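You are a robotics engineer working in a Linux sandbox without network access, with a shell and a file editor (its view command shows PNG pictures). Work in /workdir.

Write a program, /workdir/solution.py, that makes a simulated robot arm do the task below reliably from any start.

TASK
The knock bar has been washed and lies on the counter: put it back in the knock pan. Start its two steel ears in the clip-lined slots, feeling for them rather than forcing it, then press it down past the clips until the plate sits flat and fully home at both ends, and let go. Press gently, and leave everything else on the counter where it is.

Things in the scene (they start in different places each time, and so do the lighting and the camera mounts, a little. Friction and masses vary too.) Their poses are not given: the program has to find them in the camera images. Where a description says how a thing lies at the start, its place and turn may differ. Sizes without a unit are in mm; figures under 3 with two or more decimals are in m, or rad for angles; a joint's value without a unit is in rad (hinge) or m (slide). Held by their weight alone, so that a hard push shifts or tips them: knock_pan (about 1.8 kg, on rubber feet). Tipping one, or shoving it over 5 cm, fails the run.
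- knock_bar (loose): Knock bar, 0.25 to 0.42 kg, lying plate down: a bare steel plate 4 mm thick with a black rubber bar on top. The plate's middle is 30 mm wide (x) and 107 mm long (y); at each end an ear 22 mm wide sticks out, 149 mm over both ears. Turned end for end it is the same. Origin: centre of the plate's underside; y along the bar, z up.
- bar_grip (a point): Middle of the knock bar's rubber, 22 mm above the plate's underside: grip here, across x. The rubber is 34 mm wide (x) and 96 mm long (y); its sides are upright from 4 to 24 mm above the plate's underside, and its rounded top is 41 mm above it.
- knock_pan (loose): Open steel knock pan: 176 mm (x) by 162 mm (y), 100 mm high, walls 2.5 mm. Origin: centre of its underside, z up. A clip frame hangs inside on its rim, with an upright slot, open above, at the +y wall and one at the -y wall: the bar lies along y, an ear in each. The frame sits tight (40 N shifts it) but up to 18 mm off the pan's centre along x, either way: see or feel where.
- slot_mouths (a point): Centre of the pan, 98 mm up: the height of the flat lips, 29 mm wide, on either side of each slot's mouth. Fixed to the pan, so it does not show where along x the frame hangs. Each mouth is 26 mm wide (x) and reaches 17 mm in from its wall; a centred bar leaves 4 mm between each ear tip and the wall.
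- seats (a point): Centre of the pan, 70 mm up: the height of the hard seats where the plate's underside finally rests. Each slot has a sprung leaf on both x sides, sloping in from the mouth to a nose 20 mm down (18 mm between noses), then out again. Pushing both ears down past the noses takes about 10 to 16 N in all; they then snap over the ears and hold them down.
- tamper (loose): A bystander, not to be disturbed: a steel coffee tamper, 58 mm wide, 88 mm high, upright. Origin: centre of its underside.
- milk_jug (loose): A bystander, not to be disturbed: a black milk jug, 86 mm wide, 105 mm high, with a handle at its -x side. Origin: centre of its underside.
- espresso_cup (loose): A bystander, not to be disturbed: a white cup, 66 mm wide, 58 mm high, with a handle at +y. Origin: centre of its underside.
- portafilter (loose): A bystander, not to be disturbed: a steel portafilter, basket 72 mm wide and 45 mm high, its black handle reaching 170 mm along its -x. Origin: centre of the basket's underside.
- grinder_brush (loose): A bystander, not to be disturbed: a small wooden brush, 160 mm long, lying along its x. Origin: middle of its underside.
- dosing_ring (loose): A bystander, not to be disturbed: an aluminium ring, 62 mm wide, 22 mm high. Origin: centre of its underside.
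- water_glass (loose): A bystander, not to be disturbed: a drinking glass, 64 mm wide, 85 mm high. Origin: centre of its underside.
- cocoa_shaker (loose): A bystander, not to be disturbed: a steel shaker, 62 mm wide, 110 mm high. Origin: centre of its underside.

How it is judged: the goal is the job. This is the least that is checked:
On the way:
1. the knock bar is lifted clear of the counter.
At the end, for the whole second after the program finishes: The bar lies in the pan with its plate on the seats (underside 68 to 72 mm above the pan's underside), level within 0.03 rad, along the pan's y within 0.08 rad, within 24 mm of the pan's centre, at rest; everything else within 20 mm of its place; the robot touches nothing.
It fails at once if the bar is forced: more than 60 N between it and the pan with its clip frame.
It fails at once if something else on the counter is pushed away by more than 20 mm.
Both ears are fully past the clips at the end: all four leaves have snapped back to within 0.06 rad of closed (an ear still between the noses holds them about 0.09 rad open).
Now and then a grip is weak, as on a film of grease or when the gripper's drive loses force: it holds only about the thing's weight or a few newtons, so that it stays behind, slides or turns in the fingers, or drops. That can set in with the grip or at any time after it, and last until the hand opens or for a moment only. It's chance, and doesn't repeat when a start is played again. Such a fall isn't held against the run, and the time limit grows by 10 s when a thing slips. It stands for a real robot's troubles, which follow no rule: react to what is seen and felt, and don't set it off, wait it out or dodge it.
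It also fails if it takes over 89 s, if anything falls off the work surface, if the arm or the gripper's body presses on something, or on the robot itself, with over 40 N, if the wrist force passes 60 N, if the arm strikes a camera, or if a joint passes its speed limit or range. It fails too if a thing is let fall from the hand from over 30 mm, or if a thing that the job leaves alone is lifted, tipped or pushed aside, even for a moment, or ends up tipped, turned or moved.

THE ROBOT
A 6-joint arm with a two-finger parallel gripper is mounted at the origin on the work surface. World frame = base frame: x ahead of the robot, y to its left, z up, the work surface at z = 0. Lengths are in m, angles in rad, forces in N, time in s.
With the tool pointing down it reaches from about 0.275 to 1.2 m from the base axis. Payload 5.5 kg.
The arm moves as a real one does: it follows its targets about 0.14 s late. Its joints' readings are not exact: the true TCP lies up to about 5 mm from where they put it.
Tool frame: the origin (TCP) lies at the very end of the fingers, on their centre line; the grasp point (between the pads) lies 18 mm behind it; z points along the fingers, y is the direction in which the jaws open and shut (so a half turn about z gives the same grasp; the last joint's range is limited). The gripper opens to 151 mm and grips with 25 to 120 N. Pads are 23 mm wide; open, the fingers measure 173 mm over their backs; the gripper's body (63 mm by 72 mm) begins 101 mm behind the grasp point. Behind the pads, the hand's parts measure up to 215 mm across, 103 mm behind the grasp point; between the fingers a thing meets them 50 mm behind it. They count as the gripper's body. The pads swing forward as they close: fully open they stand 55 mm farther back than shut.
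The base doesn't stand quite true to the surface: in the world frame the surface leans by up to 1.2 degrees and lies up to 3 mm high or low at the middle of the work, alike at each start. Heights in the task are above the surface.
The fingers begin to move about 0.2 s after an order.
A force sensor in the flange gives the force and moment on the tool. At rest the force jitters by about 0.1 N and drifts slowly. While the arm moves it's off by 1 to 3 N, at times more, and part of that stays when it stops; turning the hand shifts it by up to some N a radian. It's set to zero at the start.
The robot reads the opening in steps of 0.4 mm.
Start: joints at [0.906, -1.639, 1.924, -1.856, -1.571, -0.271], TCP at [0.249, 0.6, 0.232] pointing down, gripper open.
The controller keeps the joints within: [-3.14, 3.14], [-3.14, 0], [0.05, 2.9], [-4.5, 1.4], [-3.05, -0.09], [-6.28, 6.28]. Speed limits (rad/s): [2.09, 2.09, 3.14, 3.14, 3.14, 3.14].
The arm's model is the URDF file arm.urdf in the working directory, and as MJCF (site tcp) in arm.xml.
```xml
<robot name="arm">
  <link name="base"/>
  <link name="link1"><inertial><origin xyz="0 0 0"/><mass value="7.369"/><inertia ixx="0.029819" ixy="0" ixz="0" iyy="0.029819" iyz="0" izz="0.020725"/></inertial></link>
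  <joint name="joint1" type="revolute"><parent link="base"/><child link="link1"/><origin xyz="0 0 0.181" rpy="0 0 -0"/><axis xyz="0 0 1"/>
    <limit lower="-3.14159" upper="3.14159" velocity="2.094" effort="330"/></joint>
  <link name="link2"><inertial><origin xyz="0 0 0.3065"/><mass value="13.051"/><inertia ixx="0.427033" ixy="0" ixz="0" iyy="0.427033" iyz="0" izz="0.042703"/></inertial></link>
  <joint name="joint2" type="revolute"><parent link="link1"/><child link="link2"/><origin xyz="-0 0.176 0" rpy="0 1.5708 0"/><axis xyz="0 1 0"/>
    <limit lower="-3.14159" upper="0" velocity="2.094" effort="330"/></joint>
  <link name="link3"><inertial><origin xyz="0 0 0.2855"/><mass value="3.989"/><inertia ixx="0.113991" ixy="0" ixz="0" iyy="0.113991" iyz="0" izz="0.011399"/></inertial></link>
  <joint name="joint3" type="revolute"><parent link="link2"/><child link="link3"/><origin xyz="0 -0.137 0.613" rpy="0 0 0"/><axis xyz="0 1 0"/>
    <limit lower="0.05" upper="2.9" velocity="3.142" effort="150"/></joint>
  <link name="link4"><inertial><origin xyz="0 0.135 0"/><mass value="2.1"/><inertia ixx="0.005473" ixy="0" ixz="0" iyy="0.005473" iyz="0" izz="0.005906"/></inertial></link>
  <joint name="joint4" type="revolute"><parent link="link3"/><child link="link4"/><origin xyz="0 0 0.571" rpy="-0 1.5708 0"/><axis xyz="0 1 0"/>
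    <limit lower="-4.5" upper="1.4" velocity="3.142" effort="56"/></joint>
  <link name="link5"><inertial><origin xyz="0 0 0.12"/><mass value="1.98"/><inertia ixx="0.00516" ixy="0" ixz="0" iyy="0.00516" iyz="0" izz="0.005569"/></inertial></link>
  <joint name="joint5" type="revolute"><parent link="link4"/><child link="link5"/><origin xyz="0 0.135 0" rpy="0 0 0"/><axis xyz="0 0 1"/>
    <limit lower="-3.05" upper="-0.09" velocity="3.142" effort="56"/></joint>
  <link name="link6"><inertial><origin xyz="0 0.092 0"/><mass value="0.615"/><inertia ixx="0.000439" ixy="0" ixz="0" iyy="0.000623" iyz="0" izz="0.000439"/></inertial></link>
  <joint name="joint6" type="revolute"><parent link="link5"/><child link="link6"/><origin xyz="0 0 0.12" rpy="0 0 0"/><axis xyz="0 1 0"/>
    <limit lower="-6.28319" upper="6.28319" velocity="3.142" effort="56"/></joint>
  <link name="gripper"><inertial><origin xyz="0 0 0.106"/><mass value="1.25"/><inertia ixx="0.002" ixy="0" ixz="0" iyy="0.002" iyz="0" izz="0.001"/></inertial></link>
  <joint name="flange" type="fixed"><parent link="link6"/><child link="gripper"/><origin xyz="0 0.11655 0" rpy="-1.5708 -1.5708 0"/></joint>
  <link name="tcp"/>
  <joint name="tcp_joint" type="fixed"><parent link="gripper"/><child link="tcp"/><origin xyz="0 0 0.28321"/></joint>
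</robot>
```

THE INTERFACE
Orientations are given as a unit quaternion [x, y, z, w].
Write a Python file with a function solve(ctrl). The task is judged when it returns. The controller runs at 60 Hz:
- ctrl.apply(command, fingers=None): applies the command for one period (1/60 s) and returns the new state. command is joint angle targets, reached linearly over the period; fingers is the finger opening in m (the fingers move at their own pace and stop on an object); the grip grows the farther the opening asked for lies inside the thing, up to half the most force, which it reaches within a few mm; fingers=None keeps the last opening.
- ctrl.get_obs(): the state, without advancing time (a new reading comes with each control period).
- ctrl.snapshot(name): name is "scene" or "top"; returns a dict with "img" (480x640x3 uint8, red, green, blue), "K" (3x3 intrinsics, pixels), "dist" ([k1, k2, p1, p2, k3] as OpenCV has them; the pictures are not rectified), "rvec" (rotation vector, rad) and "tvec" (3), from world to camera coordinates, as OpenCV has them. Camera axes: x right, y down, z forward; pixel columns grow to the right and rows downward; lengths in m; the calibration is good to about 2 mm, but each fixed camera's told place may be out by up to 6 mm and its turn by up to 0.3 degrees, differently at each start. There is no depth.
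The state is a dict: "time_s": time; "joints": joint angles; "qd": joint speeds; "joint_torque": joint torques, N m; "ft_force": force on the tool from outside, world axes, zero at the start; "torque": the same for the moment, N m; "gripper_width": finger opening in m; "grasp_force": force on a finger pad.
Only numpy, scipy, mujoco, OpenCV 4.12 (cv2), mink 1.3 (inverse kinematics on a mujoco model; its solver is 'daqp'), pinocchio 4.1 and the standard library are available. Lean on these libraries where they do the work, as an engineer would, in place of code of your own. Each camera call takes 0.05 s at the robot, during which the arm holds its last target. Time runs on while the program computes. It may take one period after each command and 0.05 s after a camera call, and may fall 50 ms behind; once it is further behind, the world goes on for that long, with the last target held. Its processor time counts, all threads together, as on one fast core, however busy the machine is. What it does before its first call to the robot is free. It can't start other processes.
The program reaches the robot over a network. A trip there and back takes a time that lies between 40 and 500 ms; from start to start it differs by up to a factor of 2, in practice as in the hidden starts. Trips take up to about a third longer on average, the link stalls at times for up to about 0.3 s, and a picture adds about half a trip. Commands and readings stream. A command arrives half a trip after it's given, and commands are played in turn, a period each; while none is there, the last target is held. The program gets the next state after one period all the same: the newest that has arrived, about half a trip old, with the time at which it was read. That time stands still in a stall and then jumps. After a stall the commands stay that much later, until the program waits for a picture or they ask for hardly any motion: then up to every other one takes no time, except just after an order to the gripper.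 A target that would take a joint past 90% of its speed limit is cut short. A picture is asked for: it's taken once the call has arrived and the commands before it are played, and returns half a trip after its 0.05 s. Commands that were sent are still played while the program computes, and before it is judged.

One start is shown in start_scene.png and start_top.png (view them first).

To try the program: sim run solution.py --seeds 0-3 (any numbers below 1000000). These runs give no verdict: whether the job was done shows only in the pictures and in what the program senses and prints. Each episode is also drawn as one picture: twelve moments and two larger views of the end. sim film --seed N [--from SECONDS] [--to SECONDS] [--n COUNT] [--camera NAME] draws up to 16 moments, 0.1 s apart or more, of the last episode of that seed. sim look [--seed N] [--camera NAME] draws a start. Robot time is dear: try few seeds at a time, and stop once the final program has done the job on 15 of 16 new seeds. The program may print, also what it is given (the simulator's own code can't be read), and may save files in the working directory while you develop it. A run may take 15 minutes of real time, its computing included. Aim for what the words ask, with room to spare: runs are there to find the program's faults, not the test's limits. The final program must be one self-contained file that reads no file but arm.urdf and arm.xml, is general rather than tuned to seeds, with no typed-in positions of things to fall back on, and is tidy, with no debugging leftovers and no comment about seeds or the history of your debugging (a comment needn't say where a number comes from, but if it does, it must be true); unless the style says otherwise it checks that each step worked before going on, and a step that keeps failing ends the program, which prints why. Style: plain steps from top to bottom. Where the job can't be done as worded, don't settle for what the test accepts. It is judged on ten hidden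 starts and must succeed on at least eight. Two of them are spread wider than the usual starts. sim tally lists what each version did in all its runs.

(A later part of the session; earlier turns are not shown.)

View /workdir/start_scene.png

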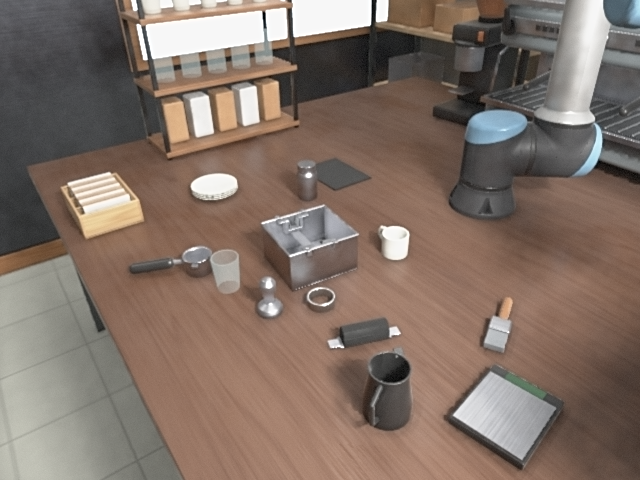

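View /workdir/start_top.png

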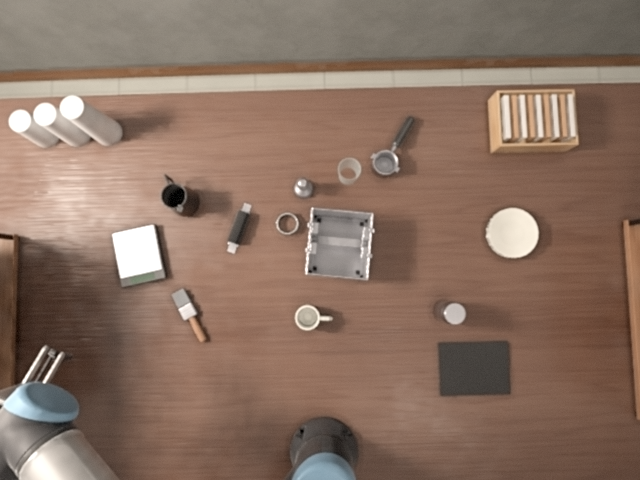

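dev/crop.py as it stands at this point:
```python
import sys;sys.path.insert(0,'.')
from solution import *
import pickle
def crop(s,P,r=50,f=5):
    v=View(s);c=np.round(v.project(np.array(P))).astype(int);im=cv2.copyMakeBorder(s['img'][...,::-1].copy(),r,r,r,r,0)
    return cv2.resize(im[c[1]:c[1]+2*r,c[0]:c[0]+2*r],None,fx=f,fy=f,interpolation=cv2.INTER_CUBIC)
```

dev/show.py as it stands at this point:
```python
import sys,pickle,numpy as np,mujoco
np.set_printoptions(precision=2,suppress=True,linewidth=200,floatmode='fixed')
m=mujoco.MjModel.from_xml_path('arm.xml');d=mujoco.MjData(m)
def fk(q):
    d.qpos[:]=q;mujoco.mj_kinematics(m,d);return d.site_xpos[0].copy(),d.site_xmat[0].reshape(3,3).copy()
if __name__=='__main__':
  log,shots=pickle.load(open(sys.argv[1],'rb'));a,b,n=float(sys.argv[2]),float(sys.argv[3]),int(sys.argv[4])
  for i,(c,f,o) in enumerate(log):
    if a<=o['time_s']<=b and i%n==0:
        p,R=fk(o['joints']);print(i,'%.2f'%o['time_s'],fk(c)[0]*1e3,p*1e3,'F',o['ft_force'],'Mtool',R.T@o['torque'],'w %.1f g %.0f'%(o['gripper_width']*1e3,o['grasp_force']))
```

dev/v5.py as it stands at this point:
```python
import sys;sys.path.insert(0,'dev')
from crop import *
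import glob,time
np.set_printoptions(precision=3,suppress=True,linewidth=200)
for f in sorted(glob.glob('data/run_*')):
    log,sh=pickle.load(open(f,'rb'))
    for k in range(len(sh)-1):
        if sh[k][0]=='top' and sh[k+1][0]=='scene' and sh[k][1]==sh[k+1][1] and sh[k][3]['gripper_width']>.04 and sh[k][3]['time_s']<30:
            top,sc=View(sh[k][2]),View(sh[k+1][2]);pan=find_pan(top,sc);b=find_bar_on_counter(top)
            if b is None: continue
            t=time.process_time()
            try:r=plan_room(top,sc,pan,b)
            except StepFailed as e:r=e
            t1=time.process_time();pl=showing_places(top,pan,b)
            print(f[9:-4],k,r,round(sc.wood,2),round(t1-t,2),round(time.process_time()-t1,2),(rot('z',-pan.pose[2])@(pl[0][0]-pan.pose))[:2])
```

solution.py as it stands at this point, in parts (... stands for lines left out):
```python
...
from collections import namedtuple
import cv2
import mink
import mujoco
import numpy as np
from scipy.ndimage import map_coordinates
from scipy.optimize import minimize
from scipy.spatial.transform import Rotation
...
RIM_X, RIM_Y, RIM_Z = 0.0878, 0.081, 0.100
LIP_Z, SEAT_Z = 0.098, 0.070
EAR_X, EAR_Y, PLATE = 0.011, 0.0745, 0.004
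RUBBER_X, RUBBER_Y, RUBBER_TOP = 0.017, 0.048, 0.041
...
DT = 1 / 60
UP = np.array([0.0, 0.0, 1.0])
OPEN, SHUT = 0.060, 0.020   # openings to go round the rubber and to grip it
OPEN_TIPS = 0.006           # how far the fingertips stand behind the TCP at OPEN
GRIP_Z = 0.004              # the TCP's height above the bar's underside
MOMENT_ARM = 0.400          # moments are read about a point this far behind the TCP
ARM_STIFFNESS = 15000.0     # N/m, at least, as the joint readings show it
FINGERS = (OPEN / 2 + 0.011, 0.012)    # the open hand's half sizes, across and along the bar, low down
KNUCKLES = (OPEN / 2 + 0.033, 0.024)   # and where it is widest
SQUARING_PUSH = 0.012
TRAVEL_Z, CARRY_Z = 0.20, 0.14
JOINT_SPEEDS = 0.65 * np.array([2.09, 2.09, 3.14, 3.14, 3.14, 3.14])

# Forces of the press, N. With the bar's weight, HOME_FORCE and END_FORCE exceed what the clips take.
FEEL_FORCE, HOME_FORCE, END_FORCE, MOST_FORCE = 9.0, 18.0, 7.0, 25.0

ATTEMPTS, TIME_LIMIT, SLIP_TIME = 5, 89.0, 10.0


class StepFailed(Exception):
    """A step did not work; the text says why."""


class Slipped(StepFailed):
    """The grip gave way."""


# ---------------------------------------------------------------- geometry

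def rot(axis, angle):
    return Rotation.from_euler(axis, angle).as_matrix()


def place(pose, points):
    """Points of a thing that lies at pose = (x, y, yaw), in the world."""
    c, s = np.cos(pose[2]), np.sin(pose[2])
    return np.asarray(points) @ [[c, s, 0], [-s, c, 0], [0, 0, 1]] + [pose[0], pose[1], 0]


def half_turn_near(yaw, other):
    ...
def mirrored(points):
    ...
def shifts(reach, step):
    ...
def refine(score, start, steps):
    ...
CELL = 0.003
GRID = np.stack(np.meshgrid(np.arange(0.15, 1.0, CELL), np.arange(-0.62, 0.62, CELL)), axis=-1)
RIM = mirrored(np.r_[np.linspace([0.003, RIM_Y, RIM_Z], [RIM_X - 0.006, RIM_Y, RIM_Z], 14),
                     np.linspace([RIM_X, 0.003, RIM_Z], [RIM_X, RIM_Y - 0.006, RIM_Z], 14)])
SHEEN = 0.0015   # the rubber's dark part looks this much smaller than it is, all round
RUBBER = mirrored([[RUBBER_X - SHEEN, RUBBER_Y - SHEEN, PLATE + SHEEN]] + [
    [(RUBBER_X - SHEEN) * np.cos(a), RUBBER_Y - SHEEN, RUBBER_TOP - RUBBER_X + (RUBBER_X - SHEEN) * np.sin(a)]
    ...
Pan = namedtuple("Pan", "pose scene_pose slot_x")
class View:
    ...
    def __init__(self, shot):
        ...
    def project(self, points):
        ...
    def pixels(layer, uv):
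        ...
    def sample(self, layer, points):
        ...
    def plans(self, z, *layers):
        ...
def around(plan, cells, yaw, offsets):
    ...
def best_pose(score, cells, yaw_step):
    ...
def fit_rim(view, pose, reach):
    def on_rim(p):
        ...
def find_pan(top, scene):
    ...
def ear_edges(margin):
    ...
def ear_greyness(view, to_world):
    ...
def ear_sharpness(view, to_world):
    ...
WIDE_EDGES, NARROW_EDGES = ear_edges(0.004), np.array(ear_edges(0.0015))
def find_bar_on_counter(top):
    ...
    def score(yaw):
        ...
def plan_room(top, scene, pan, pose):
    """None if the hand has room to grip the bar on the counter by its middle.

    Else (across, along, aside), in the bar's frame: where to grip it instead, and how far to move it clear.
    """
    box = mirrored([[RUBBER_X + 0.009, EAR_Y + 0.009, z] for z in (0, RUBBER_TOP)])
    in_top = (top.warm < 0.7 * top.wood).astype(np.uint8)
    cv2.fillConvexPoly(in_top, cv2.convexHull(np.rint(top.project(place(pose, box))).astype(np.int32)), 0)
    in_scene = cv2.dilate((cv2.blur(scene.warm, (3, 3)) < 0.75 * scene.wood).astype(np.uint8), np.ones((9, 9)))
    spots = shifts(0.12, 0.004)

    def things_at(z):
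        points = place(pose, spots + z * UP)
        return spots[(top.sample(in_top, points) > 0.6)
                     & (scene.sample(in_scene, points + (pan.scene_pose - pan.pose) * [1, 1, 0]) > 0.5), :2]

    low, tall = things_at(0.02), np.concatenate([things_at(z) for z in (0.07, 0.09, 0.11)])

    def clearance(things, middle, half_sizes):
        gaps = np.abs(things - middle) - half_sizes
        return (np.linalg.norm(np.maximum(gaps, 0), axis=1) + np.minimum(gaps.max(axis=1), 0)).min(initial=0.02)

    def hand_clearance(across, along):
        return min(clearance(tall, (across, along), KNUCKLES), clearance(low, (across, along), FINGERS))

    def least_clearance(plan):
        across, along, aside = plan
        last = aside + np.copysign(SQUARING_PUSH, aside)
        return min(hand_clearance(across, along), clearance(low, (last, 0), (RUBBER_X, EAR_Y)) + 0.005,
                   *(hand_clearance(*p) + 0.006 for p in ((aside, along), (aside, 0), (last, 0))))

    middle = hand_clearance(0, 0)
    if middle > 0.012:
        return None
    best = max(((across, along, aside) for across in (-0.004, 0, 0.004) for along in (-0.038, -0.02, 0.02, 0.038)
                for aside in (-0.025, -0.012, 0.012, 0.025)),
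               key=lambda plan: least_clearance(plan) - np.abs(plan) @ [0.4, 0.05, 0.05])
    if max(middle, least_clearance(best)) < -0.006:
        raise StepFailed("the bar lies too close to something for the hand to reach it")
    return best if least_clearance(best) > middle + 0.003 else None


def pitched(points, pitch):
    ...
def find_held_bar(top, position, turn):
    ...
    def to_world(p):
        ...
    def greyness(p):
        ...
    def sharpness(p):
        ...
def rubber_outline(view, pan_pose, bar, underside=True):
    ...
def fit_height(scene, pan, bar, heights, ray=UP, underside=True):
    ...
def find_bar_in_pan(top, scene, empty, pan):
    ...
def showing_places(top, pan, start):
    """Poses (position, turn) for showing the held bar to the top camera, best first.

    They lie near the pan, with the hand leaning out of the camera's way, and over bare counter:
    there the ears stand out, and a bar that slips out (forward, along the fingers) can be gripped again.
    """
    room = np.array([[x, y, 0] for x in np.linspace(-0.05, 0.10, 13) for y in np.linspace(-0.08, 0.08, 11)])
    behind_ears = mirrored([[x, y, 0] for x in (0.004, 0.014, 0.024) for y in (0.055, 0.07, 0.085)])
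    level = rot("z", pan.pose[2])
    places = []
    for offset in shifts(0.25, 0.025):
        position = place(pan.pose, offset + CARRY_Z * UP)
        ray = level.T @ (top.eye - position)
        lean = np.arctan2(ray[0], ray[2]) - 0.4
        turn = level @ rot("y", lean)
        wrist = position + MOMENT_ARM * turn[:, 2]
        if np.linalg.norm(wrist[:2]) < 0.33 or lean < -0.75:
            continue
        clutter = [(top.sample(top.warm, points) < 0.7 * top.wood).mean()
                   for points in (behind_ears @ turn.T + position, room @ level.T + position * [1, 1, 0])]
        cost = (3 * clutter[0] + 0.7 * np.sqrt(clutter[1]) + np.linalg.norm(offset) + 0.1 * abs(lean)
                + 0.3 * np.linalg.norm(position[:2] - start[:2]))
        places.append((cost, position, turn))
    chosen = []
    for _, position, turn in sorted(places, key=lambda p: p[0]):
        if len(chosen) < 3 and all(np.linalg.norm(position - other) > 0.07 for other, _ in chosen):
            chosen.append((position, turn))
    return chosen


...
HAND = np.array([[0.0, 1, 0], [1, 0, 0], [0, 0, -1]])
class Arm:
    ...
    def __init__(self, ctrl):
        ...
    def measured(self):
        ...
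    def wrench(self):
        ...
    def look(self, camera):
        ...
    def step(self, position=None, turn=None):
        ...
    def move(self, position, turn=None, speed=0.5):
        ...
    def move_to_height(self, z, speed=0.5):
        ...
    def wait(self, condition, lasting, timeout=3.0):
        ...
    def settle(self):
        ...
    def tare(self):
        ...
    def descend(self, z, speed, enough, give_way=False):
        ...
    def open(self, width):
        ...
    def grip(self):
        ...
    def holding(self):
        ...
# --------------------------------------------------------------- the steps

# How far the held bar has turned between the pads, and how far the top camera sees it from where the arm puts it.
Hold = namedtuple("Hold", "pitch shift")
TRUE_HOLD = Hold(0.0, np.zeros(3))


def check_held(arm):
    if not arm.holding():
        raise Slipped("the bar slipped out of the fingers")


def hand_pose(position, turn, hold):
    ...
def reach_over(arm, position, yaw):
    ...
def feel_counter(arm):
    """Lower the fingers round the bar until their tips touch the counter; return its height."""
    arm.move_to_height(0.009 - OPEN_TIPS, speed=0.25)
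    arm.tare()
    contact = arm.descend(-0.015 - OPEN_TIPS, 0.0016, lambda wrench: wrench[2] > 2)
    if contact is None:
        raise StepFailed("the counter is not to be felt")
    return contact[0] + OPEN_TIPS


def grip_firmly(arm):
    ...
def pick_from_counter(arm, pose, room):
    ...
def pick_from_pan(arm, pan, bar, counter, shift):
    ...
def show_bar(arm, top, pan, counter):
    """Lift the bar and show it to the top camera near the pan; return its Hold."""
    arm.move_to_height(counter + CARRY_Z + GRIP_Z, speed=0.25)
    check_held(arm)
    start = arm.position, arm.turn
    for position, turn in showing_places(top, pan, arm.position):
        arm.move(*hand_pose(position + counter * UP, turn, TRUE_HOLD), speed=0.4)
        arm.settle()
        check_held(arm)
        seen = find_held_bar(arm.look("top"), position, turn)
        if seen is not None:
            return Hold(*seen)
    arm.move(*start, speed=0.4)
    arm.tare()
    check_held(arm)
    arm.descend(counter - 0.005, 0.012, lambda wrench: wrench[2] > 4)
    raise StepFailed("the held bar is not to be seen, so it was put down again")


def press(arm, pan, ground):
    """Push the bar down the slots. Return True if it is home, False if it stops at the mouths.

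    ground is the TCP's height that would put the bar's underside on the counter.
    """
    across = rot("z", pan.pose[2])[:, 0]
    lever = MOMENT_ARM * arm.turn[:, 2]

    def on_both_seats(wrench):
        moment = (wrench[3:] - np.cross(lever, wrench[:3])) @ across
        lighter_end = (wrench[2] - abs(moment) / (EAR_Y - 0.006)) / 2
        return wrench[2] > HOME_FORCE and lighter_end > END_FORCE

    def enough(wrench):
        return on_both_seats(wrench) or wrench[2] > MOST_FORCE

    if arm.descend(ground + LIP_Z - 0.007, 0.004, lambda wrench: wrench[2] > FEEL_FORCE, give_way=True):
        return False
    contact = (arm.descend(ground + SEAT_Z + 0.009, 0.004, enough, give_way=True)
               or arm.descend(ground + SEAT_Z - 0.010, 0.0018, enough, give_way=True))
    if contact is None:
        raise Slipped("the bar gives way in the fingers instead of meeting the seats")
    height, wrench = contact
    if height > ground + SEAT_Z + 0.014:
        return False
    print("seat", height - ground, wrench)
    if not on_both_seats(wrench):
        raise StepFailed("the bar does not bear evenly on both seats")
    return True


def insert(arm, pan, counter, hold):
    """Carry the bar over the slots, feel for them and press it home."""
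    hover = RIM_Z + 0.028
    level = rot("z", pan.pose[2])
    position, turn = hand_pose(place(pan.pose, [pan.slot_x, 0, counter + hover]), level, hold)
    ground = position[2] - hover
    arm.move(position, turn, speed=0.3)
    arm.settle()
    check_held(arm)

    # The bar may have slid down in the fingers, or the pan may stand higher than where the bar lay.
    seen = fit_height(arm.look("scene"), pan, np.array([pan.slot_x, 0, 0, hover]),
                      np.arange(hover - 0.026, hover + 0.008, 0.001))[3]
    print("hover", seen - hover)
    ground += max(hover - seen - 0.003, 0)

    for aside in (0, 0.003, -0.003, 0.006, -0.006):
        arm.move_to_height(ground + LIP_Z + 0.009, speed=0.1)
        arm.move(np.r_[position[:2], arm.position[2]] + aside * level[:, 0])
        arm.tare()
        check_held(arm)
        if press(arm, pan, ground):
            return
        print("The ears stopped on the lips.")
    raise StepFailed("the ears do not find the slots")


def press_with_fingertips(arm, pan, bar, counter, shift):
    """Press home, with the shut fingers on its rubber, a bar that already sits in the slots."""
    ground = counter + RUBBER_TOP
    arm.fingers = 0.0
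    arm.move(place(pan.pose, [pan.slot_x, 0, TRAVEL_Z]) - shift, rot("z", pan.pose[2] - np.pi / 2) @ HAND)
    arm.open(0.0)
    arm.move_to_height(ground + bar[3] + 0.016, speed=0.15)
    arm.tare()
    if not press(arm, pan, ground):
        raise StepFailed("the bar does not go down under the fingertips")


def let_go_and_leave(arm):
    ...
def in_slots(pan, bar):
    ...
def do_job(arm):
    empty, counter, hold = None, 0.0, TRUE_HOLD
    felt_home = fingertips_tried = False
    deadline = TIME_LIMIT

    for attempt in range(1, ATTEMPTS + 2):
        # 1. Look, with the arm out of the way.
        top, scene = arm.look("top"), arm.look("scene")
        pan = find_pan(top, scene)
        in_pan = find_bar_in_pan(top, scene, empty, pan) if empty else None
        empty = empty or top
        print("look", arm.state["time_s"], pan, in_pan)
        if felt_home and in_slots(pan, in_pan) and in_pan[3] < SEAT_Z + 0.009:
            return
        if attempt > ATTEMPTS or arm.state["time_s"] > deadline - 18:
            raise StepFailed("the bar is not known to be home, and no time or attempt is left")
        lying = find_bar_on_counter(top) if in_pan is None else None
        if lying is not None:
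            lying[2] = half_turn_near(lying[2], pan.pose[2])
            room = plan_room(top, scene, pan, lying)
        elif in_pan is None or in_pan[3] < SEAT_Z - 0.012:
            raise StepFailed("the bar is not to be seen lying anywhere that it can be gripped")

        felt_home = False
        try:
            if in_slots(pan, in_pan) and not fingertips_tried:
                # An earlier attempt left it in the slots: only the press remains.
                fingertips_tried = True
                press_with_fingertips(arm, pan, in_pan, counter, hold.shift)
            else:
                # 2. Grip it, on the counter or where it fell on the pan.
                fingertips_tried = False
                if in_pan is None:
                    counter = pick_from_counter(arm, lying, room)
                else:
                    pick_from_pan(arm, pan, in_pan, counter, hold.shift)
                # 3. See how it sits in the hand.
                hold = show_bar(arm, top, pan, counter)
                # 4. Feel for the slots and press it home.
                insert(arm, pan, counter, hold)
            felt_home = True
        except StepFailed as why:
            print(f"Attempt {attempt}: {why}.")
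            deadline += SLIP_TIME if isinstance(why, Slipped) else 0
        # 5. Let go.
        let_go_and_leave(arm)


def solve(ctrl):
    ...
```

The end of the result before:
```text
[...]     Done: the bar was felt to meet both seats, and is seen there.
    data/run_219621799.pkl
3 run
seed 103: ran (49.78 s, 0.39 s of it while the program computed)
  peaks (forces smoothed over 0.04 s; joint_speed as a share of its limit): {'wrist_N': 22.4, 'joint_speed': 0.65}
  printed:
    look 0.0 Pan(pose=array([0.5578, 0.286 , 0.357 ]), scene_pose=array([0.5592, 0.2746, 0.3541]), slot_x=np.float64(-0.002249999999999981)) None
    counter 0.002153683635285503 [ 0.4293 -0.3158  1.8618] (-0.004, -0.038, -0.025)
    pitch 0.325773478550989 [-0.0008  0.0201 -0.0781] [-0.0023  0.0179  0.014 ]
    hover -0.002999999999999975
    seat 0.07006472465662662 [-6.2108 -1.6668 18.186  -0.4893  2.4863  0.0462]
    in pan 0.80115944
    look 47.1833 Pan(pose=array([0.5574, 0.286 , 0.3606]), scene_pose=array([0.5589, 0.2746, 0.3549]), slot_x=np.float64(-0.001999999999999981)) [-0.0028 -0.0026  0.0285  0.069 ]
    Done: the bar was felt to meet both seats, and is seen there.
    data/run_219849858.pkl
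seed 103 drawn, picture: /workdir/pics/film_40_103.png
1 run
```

```bash
cd /workdir; cat > dev/v6.py <<'E'
import sys;sys.path.insert(0,'dev')
from crop import *
from show import fk
import glob,io,contextlib
np.set_printoptions(precision=1,suppress=True,linewidth=200,sign=' ')
rows=[]
for f in sorted(glob.glob('data/run_*')):
    log,sh=pickle.load(open(f,'rb'))
    if len(sh)!=6 or sh[3][0]!='scene' or f<'data/run_2164':continue
    with contextlib.redirect_stdout(io.StringIO()):
        V=[View(s[2]) for s in sh];pan=find_pan(V[0],V[1]);b=find_bar_in_pan(V[4],V[5],V[0],find_pan(V[4],V[5]))
    if b is None: continue
    L=rot('z',-pan.pose[2]);p,R=fk(log[sh[2][1]-1][0]);off=L@(p-pan.pose*[1,1,0])
    h=fk(log[sh[3][1]-1][0])[0];Z=[fk(l[0])[0] for l in log[sh[3][1]:sh[4][1]]];low=min(Z,key=lambda z:z[2])
    sc=refine(lambda q:V[0].sample(V[0].ridge,place(q,RIM*[q[3],q[3],1])).mean(),np.r_[pan.pose,1],np.array([.001,.001,.01,.01]))[3]
    print(f[9:-4],'pan',pan.pose*[1e3,1e3,57],'spot',off[:2]*1e3,'y',round(b[1]*1e3,1),'yield',(L@(low-h))[:2]*1e3,'scale %.2f'%((sc-1)*100))
E
python3 dev/v6.py
```

```text
216431713 pan [465.6 133.9 -15.6] spot [ 172.9   50.0] y -2.8 yield [-0.9 -0.1] scale -0.30
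216432794 pan [597.5 -90.5  -6.9] spot [ -26.9 -200.0] y -2.4 yield [ 0.2  0.1] scale 0.16
216436766 pan [567.5 149.7 -12.4] spot [-176.2   -0.0] y -2.4 yield [ 0.5  0.0] scale -0.07
216444127 pan [ 649.8 -179.2  -24.1] spot [-151.9   50.0] y -2.2 yield [ 0.6  0.1] scale -0.22
216575201 pan [ 513.9 -235.6  -26.9] spot [-101.7  200.0] y -2.0 yield [-1.1  0.1] scale 0.30
216586015 pan [ 672.9 -139.2  -20.3] spot [-151.8    0.0] y -3.2 yield [-0.9  0.1] scale -0.05
216676621 pan [623.8 277.9 -18.6] spot [ -26.7 -200.0] y -2.1 yield [-1.0 -0.1] scale 0.11
216686084 pan [ 453.4 -115.4   13.8] spot [ 123.2  175.0] y -1.5 yield [-0.0  0.2] scale 0.21
216761574 pan [ 432.6  133.7   20.7] spot [  23.3 -200.0] y -2.0 yield [ 0.7  0.2] scale 0.03
216785613 pan [ 623.0 -181.6  -25.9] spot [-151.8   50.0] y 0.7 yield [ 0.8  0.1] scale 0.25
219621799 pan [611.3 -98.9 -13.1] spot [-151.5  175.0] y 1.0 yield [-1.0  0.1] scale -0.10
219638349 pan [611.1 310.9 -10.0] spot [ -26.8 -200.0] y -4.5 yield [-0.1 -0.2] scale -0.07
219645577 pan [ 572.6 -146.0  -26.4] spot [-201.4  225.0] y 1.4 yield [-0.6  0.4] scale 0.54
219849858 pan [ 557.8  286.0   20.4] spot [-126.8 -175.0] y -2.6 yield [ 1.2  0.0] scale 0.05
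```

```bash
cd /workdir; python3 - <<'E'
s=open('solution.py').read()
def rep(a,b):
    global s
    assert s.count(a)==1,(s.count(a),a)
    s=s.replace(a,b)
rep('''    if max(middle, least_clearance(best)) < -0.006:
        raise StepFailed("the bar lies too close to something for the hand to reach it")
    return best if least_clearance(best) > middle + 0.003 else None
''','''    room = best if least_clearance(best) > middle + 0.003 else None
    grip = room[:2] if room else (0, 0)
    rim = ((place(pan.pose, RIM) - pose) @ rot("z", pose[2]))[:, :2]
    if clearance(rim, grip, KNUCKLES) < 0 or clearance(low, grip, FINGERS) < -0.008:
        raise StepFailed("the bar lies too close to something for the hand to reach it")
    return room
''')
rep("+ np.linalg.norm(offset) +","+ 1.5 * np.linalg.norm(offset) +")
rep('''    """The grip gave way."""
''','''    """The grip gave way."""


class Blocked(StepFailed):
    """The ears stopped at the mouths; load_y is where along the bar the load bore."""

    def __init__(self, load_y):
        super().__init__("the ears stop at the mouths of the slots")
        self.load_y = load_y
''')
i,j=s.index('def press(arm'),s.index('def insert')
s=s[:i]+'''def press(arm, pan, ground):
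    """Feel the bar into the slots and push it down until both ends bear on the seats.

    ground is the TCP's height that would put the bar's underside on the counter.
    """
    across = rot("z", pan.pose[2])[:, 0]
    lever = MOMENT_ARM * arm.turn[:, 2]

    def load_y(wrench):
        return (wrench[3:] - np.cross(lever, wrench[:3])) @ across / max(wrench[2], 1)

    def on_both_seats(wrench):
        lighter_end = wrench[2] * (1 - abs(load_y(wrench)) / (EAR_Y - 0.006)) / 2
        return wrench[2] > HOME_FORCE and lighter_end > END_FORCE

    def enough(wrench):
        return on_both_seats(wrench) or wrench[2] > MOST_FORCE

    contact = (arm.descend(ground + LIP_Z - 0.007, 0.004, lambda wrench: wrench[2] > FEEL_FORCE, give_way=True)
               or arm.descend(ground + SEAT_Z + 0.009, 0.004, enough, give_way=True)
               or arm.descend(ground + SEAT_Z - 0.010, 0.0018, enough, give_way=True))
    if contact is None:
        raise Slipped("the bar gives way in the fingers instead of meeting the seats")
    height, wrench = contact
    print("seat", height - ground, wrench, load_y(wrench))
    if height > ground + SEAT_Z + 0.014:
        raise Blocked(load_y(wrench))
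    if not on_both_seats(wrench):
        raise StepFailed("the bar does not bear evenly on both seats")


'''+s[j:]
i,j=s.index('    for aside in (0, 0.003'),s.index('def press_with_fingertips')
s=s[:i]+'''    tries = [(x, 0) for x in (0, 0.003, -0.003, 0.006, -0.006)]
    while tries:
        x, y = tries.pop(0)
        arm.move_to_height(ground + LIP_Z + 0.009, speed=0.1)
        arm.move(np.r_[position[:2], arm.position[2]] + level @ [x, y, 0])
        arm.tare()
        check_held(arm)
        try:
            return press(arm, pan, ground)
        except Blocked as blocked:
            if (x, y) == (0, 0) and abs(blocked.load_y) > 0.045:   # one ear alone: it may be on the rim
                tries.insert(0, (0, -np.copysign(0.0035, blocked.load_y)))
    raise StepFailed("the ears do not find the slots")


'''+s[j:]
rep('''    if not press(arm, pan, ground):
        raise StepFailed("the bar does not go down under the fingertips")
''','''    press(arm, pan, ground)
''')
open('solution.py','w').write(s)
E
python3 dev/v5.py | grep -v None
for e in "0.0045,0 30" "-0.0045,0 31" "0,0.0055 32"; do set -- $e; (cat solution.py; cat <<E

_show=show_bar
def show_bar(arm,top,pan,counter):
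    h=_show(arm,top,pan,counter);return Hold(h.pitch,h.shift-rot('z',pan.pose[2])@[$1,0])
E
cat dev/rec.py) > dev/err_$2.py; (sim run dev/err_$2.py --seeds $2 | grep -v "drawn\|printed"); done
```

```text
216432794 0 (0, 0.02, -0.012) 0.24 0.1 0.21 [-0.025 -0.2  ]
216676621 0 (0, 0.038, -0.025) 0.22 0.06 0.23 [-0.05 -0.2 ]
216761574 0 (-0.004, -0.038, -0.012) 0.24 0.07 0.16 [-0.    -0.175]
217540101 0 (0.004, 0.038, 0.025) 0.25 0.06 0.18 [-0.125 -0.175]
218458319 0 (0.004, 0.038, 0.025) 0.25 0.06 0.19 [-0.125 -0.175]
218924887 3 the bar lies too close to something for the hand to reach it 0.23 0.11 0.16 [ 0.175 -0.   ]
219017746 3 (0, -0.038, -0.025) 0.29 0.04 0.17 [ 0.175 -0.075]
219018317 3 (0, 0.02, -0.025) 0.25 0.05 0.12 [-0.15   0.175]
219169450 0 (0, 0.038, 0.025) 0.28 0.06 0.22 [ 0.175 -0.025]
219169450 3 (0, -0.038, -0.012) 0.28 0.1 0.18 [ 0.175 -0.   ]
219849858 0 (0.004, 0.038, 0.025) 0.25 0.07 0.2 [-0.125 -0.175]
seed 30: ran (69.92 s, 0.4 s of it while the program computed)
  peaks (forces smoothed over 0.04 s; joint_speed as a share of its limit): {'wrist_N': 24.72, 'joint_speed': 0.64}
    look 0.0 Pan(pose=array([ 0.4242, -0.2118,  0.0949]), scene_pose=array([ 0.4272, -0.2076,  0.0862]), slot_x=np.float64(0.0030000000000000235)) None
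    counter 0.0007568087140229999 [ 0.527   0.1965 -0.9186] None
    pitch 0.3996429054630816 [-0.0048  0.0071  0.0007] [-0.0049  0.0068  0.0125]
    hover -0.00899999999999998
    seat 0.09385473255129591 [-1.5219  1.5518  9.1996  0.1687  0.3339  0.0032] -0.05174303837582999
    seat 0.09383030777054081 [-1.1979  1.9279  9.6326  0.1179  0.3329 -0.0107] -0.06894820835014584
    seat 0.0938867773076127 [-0.9971  1.6311  9.9755  0.1787  0.3731 -0.0049] -0.04752350695249325
    seat 0.09321020746274729 [-2.2495  1.3638  9.3985  0.1982  0.697   0.0817] -0.03883679661209282
    seat 0.09395795724584351 [-0.9734  1.4162  9.3151  0.1308  0.3433 -0.0141] -0.047035748931800965
    seat 0.06567681106665386 [-4.6056  3.7302 20.2368  1.087   1.7014 -0.0957] -0.020586613305023784
    in pan 0.95511997
    look 67.55 Pan(pose=array([ 0.4242, -0.2118,  0.095 ]), scene_pose=array([ 0.4269, -0.2075,  0.0845]), slot_x=np.float64(0.0030000000000000235)) [ 0.0016 -0.0014  0.0038  0.069 ]
    Done: the bar was felt to meet both seats, and is seen there.
    data/run_220299845.pkl
1 run
seed 31: ran (43.9 s, 0.36 s of it while the program computed)
  peaks (forces smoothed over 0.04 s; joint_speed as a share of its limit): {'wrist_N': 14.62, 'joint_speed': 0.59}
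    look 0.0 Pan(pose=array([ 0.4426,  0.1378, -0.0307]), scene_pose=array([ 0.4338,  0.1335, -0.0309]), slot_x=np.float64(-0.007749999999999986)) None
    counter 0.0026837004649655164 [ 0.5277 -0.2836  0.1753] None
    pitch 0.29772838384727474 [0.006  0.0016 0.0316] [0.0058 0.0001 0.0127]
    hover 2.7755575615628914e-17
    seat 0.09636501499509399 [-1.9085 -0.1013  9.4717  0.0795  0.9992 -0.0017] 0.01189730476536608
    seat 0.06902172278555659 [-1.9246  0.1777 18.0843  0.0176  0.8265  0.0006] -0.003053033852405764
    in pan 0.6900656
    look 41.5583 Pan(pose=array([ 0.4425,  0.1379, -0.0303]), scene_pose=array([ 0.4338,  0.1334, -0.0313]), slot_x=np.float64(-0.007499999999999986)) [-0.0074 -0.0026  0.0029  0.069 ]
    Done: the bar was felt to meet both seats, and is seen there.
    data/run_220522600.pkl
1 run
seed 32: ran (46.77 s, 0.53 s of it while the program computed)
  peaks (forces smoothed over 0.04 s; joint_speed as a share of its limit): {'wrist_N': 21.02, 'joint_speed': 0.57}
    look 0.0 Pan(pose=array([ 0.6499,  0.2368, -0.1801]), scene_pose=array([ 0.6451,  0.2255, -0.1811]), slot_x=np.float64(-0.0012499999999999803)) None
    counter 0.0007635422224463399 [ 0.4609 -0.0573  0.4364] None
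    pitch 0.30816742297460986 [-0.0044  0.001   0.0165] [-0.0049 -0.0005 -0.0176]
    hover -0.00899999999999998
    seat 0.09597742044236175 [-1.8133 -1.1206  9.1053  0.1367  0.523   0.094 ] 0.06718298690277832
    seat 0.06653817293336069 [-6.8255 -1.0062 18.0037 -0.2205  2.7321  0.0261] 0.009924804293581647
    in pan 0.8046718
    look 44.325 Pan(pose=array([ 0.6497,  0.2368, -0.1803]), scene_pose=array([ 0.6447,  0.226 , -0.1825]), slot_x=np.float64(-0.0014999999999999805)) [-0.0005  0.0011  0.0009  0.068 ]
    Done: the bar was felt to meet both seats, and is seen there.
    data/run_220748139.pkl
1 run
```

```bash
cd /workdir; python3 - <<'E'
s=open('solution.py').read()
def rep(a,b):
    global s
    assert s.count(a)==1,(s.count(a),a)
    s=s.replace(a,b)
rep('''    start = arm.position, arm.turn
    for position''','''    for position''')
rep('''return its Hold."""
''','''return its Hold."""
    start, start_turn = arm.position, arm.turn
''')
rep('''    arm.move(*start, speed=0.4)
    arm.tare()
    check_held(arm)
    arm.descend(counter - 0.005, 0.012, lambda wrench: wrench[2] > 4)
''','''    arm.move(np.r_[start[:2], max(arm.position[2], start[2] + 0.04)], start_turn, speed=0.4)
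    arm.move_to_height(start[2] + 0.04, speed=0.2)
    arm.tare()
    check_held(arm)
    arm.descend(start[2] + 0.018, 0.008, touching) or arm.descend(start[2] - 0.025, 0.003, touching)
''')
rep("0.0016, lambda wrench: wrench[2] > 2)","0.0016, touching)")
rep('''def check_held(arm):''','''def touching(wrench):
    return wrench[2] > TOUCH_FORCE


def check_held(arm):''')
rep('''# Forces of the press, N. With the bar's weight, HOME_FORCE and END_FORCE exceed what the clips take.
FEEL_FORCE, HOME_FORCE, END_FORCE, MOST_FORCE = 9.0, 18.0, 7.0, 25.0
''','''# Forces, N.
TOUCH_FORCE = 2.0           # something is touched
FEEL_FORCE = 9.0            # the ears have stopped on the lips
HOME_FORCE = 18.0           # more than the clips take in all
END_FORCE = 8.0             # as much as one end's clip can take
MOST_FORCE = 26.0           # the press stops here in any case
''')
rep("    arm.descend(start[2] + 0.018, 0.008, touching) or arm.descend(start[2] - 0.025, 0.003, touching)\n","    if not arm.descend(start[2] + 0.018, 0.008, touching):\n        arm.descend(start[2] - 0.025, 0.003, touching)\n")
open('solution.py','w').write(s)
E
(cat solution.py; cat <<E

_show=show_bar
N=[0]
def show_bar(arm,top,pan,counter):
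    h=_show(arm,top,pan,counter);N[0]+=1
    return Hold(h.pitch,h.shift-rot('z',pan.pose[2])@[0.009,0,0]) if N[0]==1 else h
_press=press
def press(arm,pan,ground):
    try: return _press(arm,pan,ground)
    except Blocked:
        if N[0]==1: raise Slipped('injected: left on the lips')
        raise
E
cat dev/rec.py) > dev/onpan.py; sim run dev/onpan.py --seeds 33-34 | grep -v "drawn\|printed"
(cat solution.py; cat <<E

_f=find_held_bar
N=[0]
def find_held_bar(*a):
    N[0]+=1;r=_f(*a)
    return r if N[0]>3 else None
E
cat dev/rec.py) > dev/unseen.py; sim run dev/unseen.py --seeds 35 | grep -v "drawn\|printed"
```

```text
seed 33: ran (36.24 s, 0.53 s of it while the program computed)
  peaks (forces smoothed over 0.04 s; joint_speed as a share of its limit): {'wrist_N': 26.9, 'joint_speed': 0.64}
    look 0.0 Pan(pose=array([ 0.597 ,  0.1734, -0.2468]), scene_pose=array([ 0.5953,  0.1759, -0.2534]), slot_x=np.float64(0.0007500000000000215)) None
    counter 0.0006179522300859778 [ 0.4177 -0.2323  0.7248] (0, 0.038, 0.012)
    pitch 0.3261787226852222 [-0.      0.0011 -0.1199] [-0.0027  0.0005 -0.0207]
    hover -0.01999999999999999
    seat 0.08251291779896744 [-3.2108  0.1398 20.2936  0.2694  1.0737 -0.0105] 0.012734552319239539
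    in pan 0.4257325
    look 33.8583 Pan(pose=array([ 0.5967,  0.1735, -0.2465]), scene_pose=array([ 0.5949,  0.1762, -0.2521]), slot_x=np.float64(0.00025000000000002104)) [-0.0273  0.0019  0.0075  0.037 ]
    Stopped: the bar is not to be seen lying anywhere that it can be gripped.
    data/run_220989076.pkl
seed 34: ran (32.07 s, 0.3 s of it while the program computed)
  peaks (forces smoothed over 0.04 s; joint_speed as a share of its limit): {'wrist_N': 28.81, 'joint_speed': 0.63}
    look 0.0 Pan(pose=array([ 0.4101, -0.1511,  0.1498]), scene_pose=array([ 0.4134, -0.1502,  0.1471]), slot_x=np.float64(0.016500000000000035)) None
    counter 0.0017218742060477969 [0.628  0.1699 1.382 ] None
    pitch 0.2866322162838444 [ 0.0002 -0.     -0.1229] [ 0.0012 -0.0023 -0.1021]
    hover -0.013999999999999985
    seat 0.08729361487217925 [-2.4459  2.5986 18.7279  1.1851  1.0926 -0.0036] 0.008600545115712482
    Attempt 1: injected: left on the lips.
    in pan 0.5300547
    look 29.5917 Pan(pose=array([ 0.4095, -0.1511,  0.1506]), scene_pose=array([ 0.4124, -0.1502,  0.1505]), slot_x=np.float64(0.016250000000000035)) [-0.0105 -0.0032 -0.0142  0.044 ]
    Stopped: the bar is not to be seen lying anywhere that it can be gripped.
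    data/run_220973467.pkl
2 run
seed 35: ran (86.58 s, 1.2 s of it while the program computed)
  peaks (forces smoothed over 0.04 s; joint_speed as a share of its limit): {'wrist_N': 21.76, 'joint_speed': 0.65}
    look 0.0 Pan(pose=array([0.4957, 0.0677, 0.4443]), scene_pose=array([0.496 , 0.0614, 0.4407]), slot_x=np.float64(0.014750000000000034)) None
    counter 0.0014900468151786642 [ 0.4403 -0.2307  1.4236] (0, -0.02, 0.025)
    pitch 0.4797186226322041 [ 0.0006  0.0019 -0.0449] [-0.0004  0.0017 -0.0187]
    pitch 0.42507986804112774 [0.     0.0019 0.0089] [-0.0006  0.0021  0.0053]
    pitch 0.453041111168765 [-0.0007  0.0016  0.0081] [-0.0007  0.0019  0.0093]
    Attempt 1: the held bar is not to be seen, so it was put down again.
    in pan 0.007846267
    look 43.9417 Pan(pose=array([0.4957, 0.0677, 0.4438]), scene_pose=array([0.4961, 0.0614, 0.4413]), slot_x=np.float64(0.014750000000000034)) None
    counter 0.0011205752323153965 [ 0.4452 -0.1925  1.4253] None
    pitch 0.42132964424677194 [0.0004 0.0012 0.0226] [-0.0005  0.0023 -0.0278]
    hover -0.003999999999999976
    seat 0.06991940463764358 [-5.0001  0.3207 18.4499  0.2959  1.9876  0.0082] 0.007916834158107218
    in pan 0.7336637
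    look 83.8833 Pan(pose=array([0.4952, 0.0675, 0.4534]), scene_pose=array([0.4958, 0.0614, 0.4368]), slot_x=np.float64(0.014750000000000034)) [ 0.0125 -0.0018 -0.0126  0.069 ]
    Done: the bar was felt to meet both seats, and is seen there.
    data/run_221343792.pkl
1 run
```

```bash
cd /workdir; python3 - <<'E'
s=open('solution.py').read()
def rep(a,b):
    global s
    assert s.count(a)==1,(s.count(a),a)
    s=s.replace(a,b)
i,j=s.index('def show_bar'),s.index('def press(arm')
s=s[:i]+'''def put_down(arm, position, turn):
    """Lower the held bar where it was picked up, until it touches."""
    arm.move_to_height(max(arm.position[2], CARRY_Z + 0.01), speed=0.2)
    arm.move(np.r_[position[:2], max(arm.position[2], position[2] + 0.04)], turn, speed=0.4)
    arm.move_to_height(position[2] + 0.04, speed=0.2)
    arm.tare()
    check_held(arm)
    if not arm.descend(position[2] + 0.018, 0.008, touching):
        arm.descend(position[2] - 0.025, 0.003, touching)


def show_bar(arm, top, pan, counter, picked_at):
    """Lift the bar and show it to the top camera near the pan; return its Hold."""
    arm.move_to_height(counter + CARRY_Z + GRIP_Z, speed=0.25)
    check_held(arm)
    for position, turn in showing_places(top, pan, arm.position):
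        arm.move(*hand_pose(position + counter * UP, turn, TRUE_HOLD), speed=0.4)
        arm.settle()
        check_held(arm)
        seen = find_held_bar(arm.look("top"), position, turn)
        if seen is not None:
            return Hold(*seen)
    put_down(arm, *picked_at)
    raise StepFailed("the held bar is not to be seen, so it was put down again")


'''+s[j:]
rep("def press(arm, pan, ground):","def press(arm, pan, ground, least_travel):")
rep('''underside on the counter.
    """
    across''','''underside on the counter.
    A stop less than least_travel below the first touch is not the seats.
    """
    across''')
rep('''    def enough(wrench):
        return on_both_seats(wrench) or wrench[2] > MOST_FORCE

    contact = (arm.descend(ground + LIP_Z - 0.007, 0.004, lambda wrench: wrench[2] > FEEL_FORCE, give_way=True)
''','''    def enough(wrench):
        if touching(wrench):
            touches.append(arm.position[2])
        if arm.position[2] > ground + LIP_Z - 0.007:
            return wrench[2] > FEEL_FORCE
        return on_both_seats(wrench) or wrench[2] > MOST_FORCE

    touches = []
    contact = (
''')
rep('''(
               or arm.descend(ground + SEAT_Z + 0.009''','''(arm.descend(ground + SEAT_Z + 0.009''')
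rep("    if height > ground + SEAT_Z + 0.014:","    if height > ground + SEAT_Z + 0.014 or not touches or touches[0] - touches[-1] < least_travel:")
rep('''def insert(arm, pan, counter, hold):
    """Carry the bar over the slots, feel for them and press it home."""''','''def insert(arm, pan, counter, hold, search):
    """Carry the bar over the slots and press it home, trying the offsets of search in turn; False if none fits."""''')
rep("for x in (0, 0.003, -0.003, 0.006, -0.006)]","for x in search]")
rep("            return press(arm, pan, ground)\n","            press(arm, pan, ground, least_travel=0.008)\n            return True\n")
rep('''    raise StepFailed("the ears do not find the slots")


def press_with''','''    print("The ears do not find the slots.")
    return False


def press_with''')
rep("    press(arm, pan, ground)\n","    press(arm, pan, ground, least_travel=0)\n")
i,j=s.index("                # 3. See how"),s.index("            felt_home = True")
s=s[:i]+'''                picked_at = arm.position, arm.turn
                for search in SEARCHES:
                    # 3. See how it sits in the hand.
                    hold = show_bar(arm, top, pan, counter, picked_at)
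                    # 4. Feel for the slots and press it home.
                    if insert(arm, pan, counter, hold, search):
                        break
                else:
                    put_down(arm, *picked_at)   # let go on the lips, it would roll into the pan
                    raise StepFailed("the bar does not go in, so it was put down again")
'''+s[j:]
rep("ATTEMPTS, TIME_LIMIT,","SEARCHES = ((0, 0.003, -0.003), (0, 0.003, -0.003, 0.006, -0.006))   # offsets across the slots, m\nATTEMPTS, TIME_LIMIT,")
open('solution.py','w').write(s)
E
mk(){ (cat solution.py; cat <<E

_show=show_bar
N=[0]
def show_bar(arm,top,pan,*a):
    h=_show(arm,top,pan,*a);N[0]+=1
    return Hold(h.pitch,h.shift-rot('z',pan.pose[2])@[$2,0]) if N[0]==1 else h
_press=press
def press(*a,**k):
    try: return _press(*a,**k)
    except Blocked:
        if N[0]==1 and $3: raise Slipped('injected: let go')
        raise
E
cat dev/rec.py) > dev/t_$1.py; sim run dev/t_$1.py --seeds $1 | grep -v "drawn\|printed"; }
mk 33 0.009,0 0; mk 34 -0.024,0 1; mk 36 0,0.007 1
```

```text
seed 33: ran (73.45 s, 0.59 s of it while the program computed)
  peaks (forces smoothed over 0.04 s; joint_speed as a share of its limit): {'wrist_N': 25.35, 'joint_speed': 0.64}
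    look 0.0 Pan(pose=array([ 0.597 ,  0.1734, -0.2468]), scene_pose=array([ 0.5953,  0.1759, -0.2534]), slot_x=np.float64(0.0007500000000000215)) None
    counter 0.0006197776599080555 [ 0.4177 -0.2323  0.7248] (0, 0.038, 0.012)
    pitch 0.3282110960638105 [ 0.0003  0.0018 -0.1285] [-0.0016 -0.0002  0.0286]
    hover -0.02099999999999999
    seat 0.0815231035732841 [-3.1628  0.0626 20.7425  0.2726  1.0601 -0.0101] 0.013988733420836829
    seat 0.08158886668894658 [-2.7479  0.0093 20.2884  0.2863  1.0201 -0.0146] 0.014457888686186318
    seat 0.08138859847917077 [-4.0128 -0.2291 23.0896  0.2504  1.1696 -0.0209] 0.01897449166755564
    The ears do not find the slots.
    pitch 0.2880552304567068 [-0.0037  0.0016  0.0021] [-0.0024 -0.0017  0.0323]
    hover -0.004999999999999977
    seat 0.06942304431342246 [-7.1609 -0.0607 22.5302  0.3407  2.5682  0.0943] 0.018919907782901514
    in pan 0.7620764
    look 71.0917 Pan(pose=array([ 0.5969,  0.1735, -0.2463]), scene_pose=array([ 0.5952,  0.1755, -0.257 ]), slot_x=np.float64(0.0005000000000000213)) [ 0.0021 -0.0013 -0.015   0.07  ]
    Done: the bar was felt to meet both seats, and is seen there.
    data/run_221649146.pkl
1 run
seed 34: stopped at 32.17 s: the force at the wrist passed 60 N (32.17 s, 0.35 s of it while the program computed)
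  peaks (forces smoothed over 0.04 s; joint_speed as a share of its limit): {'wrist_N': 64.57, 'joint_speed': 0.65}
    look 0.0 Pan(pose=array([ 0.4101, -0.1511,  0.1498]), scene_pose=array([ 0.4134, -0.1502,  0.1471]), slot_x=np.float64(0.016500000000000035)) None
    counter 0.0017298412951660073 [0.628  0.1699 1.382 ] None
    pitch 0.2820886888926297 [ 0.0003 -0.0015 -0.121 ] [-0.0027 -0.0031 -0.0275]
    hover -0.005999999999999978
    seat 0.0951858521277202 [-0.9103  1.3319  9.0777  0.6259  0.5318  0.0072] 0.01290080077579417
    Attempt 1: injected: let go.
    in pan 0.70069206
    look 27.325 Pan(pose=array([ 0.4101, -0.1511,  0.1498]), scene_pose=array([ 0.4134, -0.1499,  0.1548]), slot_x=np.float64(0.016500000000000035)) [-0.007  -0.0035 -0.0003  0.096 ]
    data/run_221758459.pkl
1 run
seed 36: stopped at 89.00 s: out of time (89.0 s, 0.64 s of it while the program computed)
  peaks (forces smoothed over 0.04 s; joint_speed as a share of its limit): {'wrist_N': 25.86, 'joint_speed': 0.54}
    look 0.0 Pan(pose=array([ 0.5903, -0.2441, -0.0964]), scene_pose=array([ 0.5951, -0.2318, -0.1053]), slot_x=np.float64(-0.01274999999999999)) None
    counter 0.0010117329939475176 [ 0.5457  0.2009 -0.3221] None
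    pitch 0.35333119250744693 [ 0.0003  0.003  -0.0864] [-0.0017  0.0002  0.0584]
    hover -0.001999999999999974
    seat 0.10149293703618924 [-1.7792  0.3575  9.1669  0.724   0.7271  0.1455] 0.06292130719011314
    Attempt 1: injected: let go.
    in pan 0.65500623
    look 25.85 Pan(pose=array([ 0.5903, -0.2443, -0.0963]), scene_pose=array([ 0.5838, -0.2308, -0.0999]), slot_x=np.float64(-0.01299999999999999)) [-0.0117  0.0026 -0.0412  0.08  ]
    seat 0.0875352283662625 [-1.9869  1.9571 18.2901  0.8068  0.7957  0.0045] 0.001299172313741056
    Attempt 2: injected: let go.
    in pan 0.66092575
    look 38.8417 Pan(pose=array([ 0.5903, -0.2441, -0.0958]), scene_pose=array([ 0.5837, -0.2307, -0.1033]), slot_x=np.float64(-0.01274999999999999)) [-0.011   0.0009 -0.0428  0.076 ]
    pitch 0.33980675419019163 [-0.0039 -0.0014  0.1841] [-0.0077 -0.003   0.2229]
    hover -0.00899999999999998
    seat 0.08401225570176742 [-2.6052  1.9549 18.6125 -1.0536  1.0787 -0.2344] -0.00903648744330924
    seat 0.08406606538949248 [-2.9034  2.5847 20.7051 -1.0955  1.1516 -0.2542] -0.012810125253708367
    data/run_222011144.pkl
1 run
```

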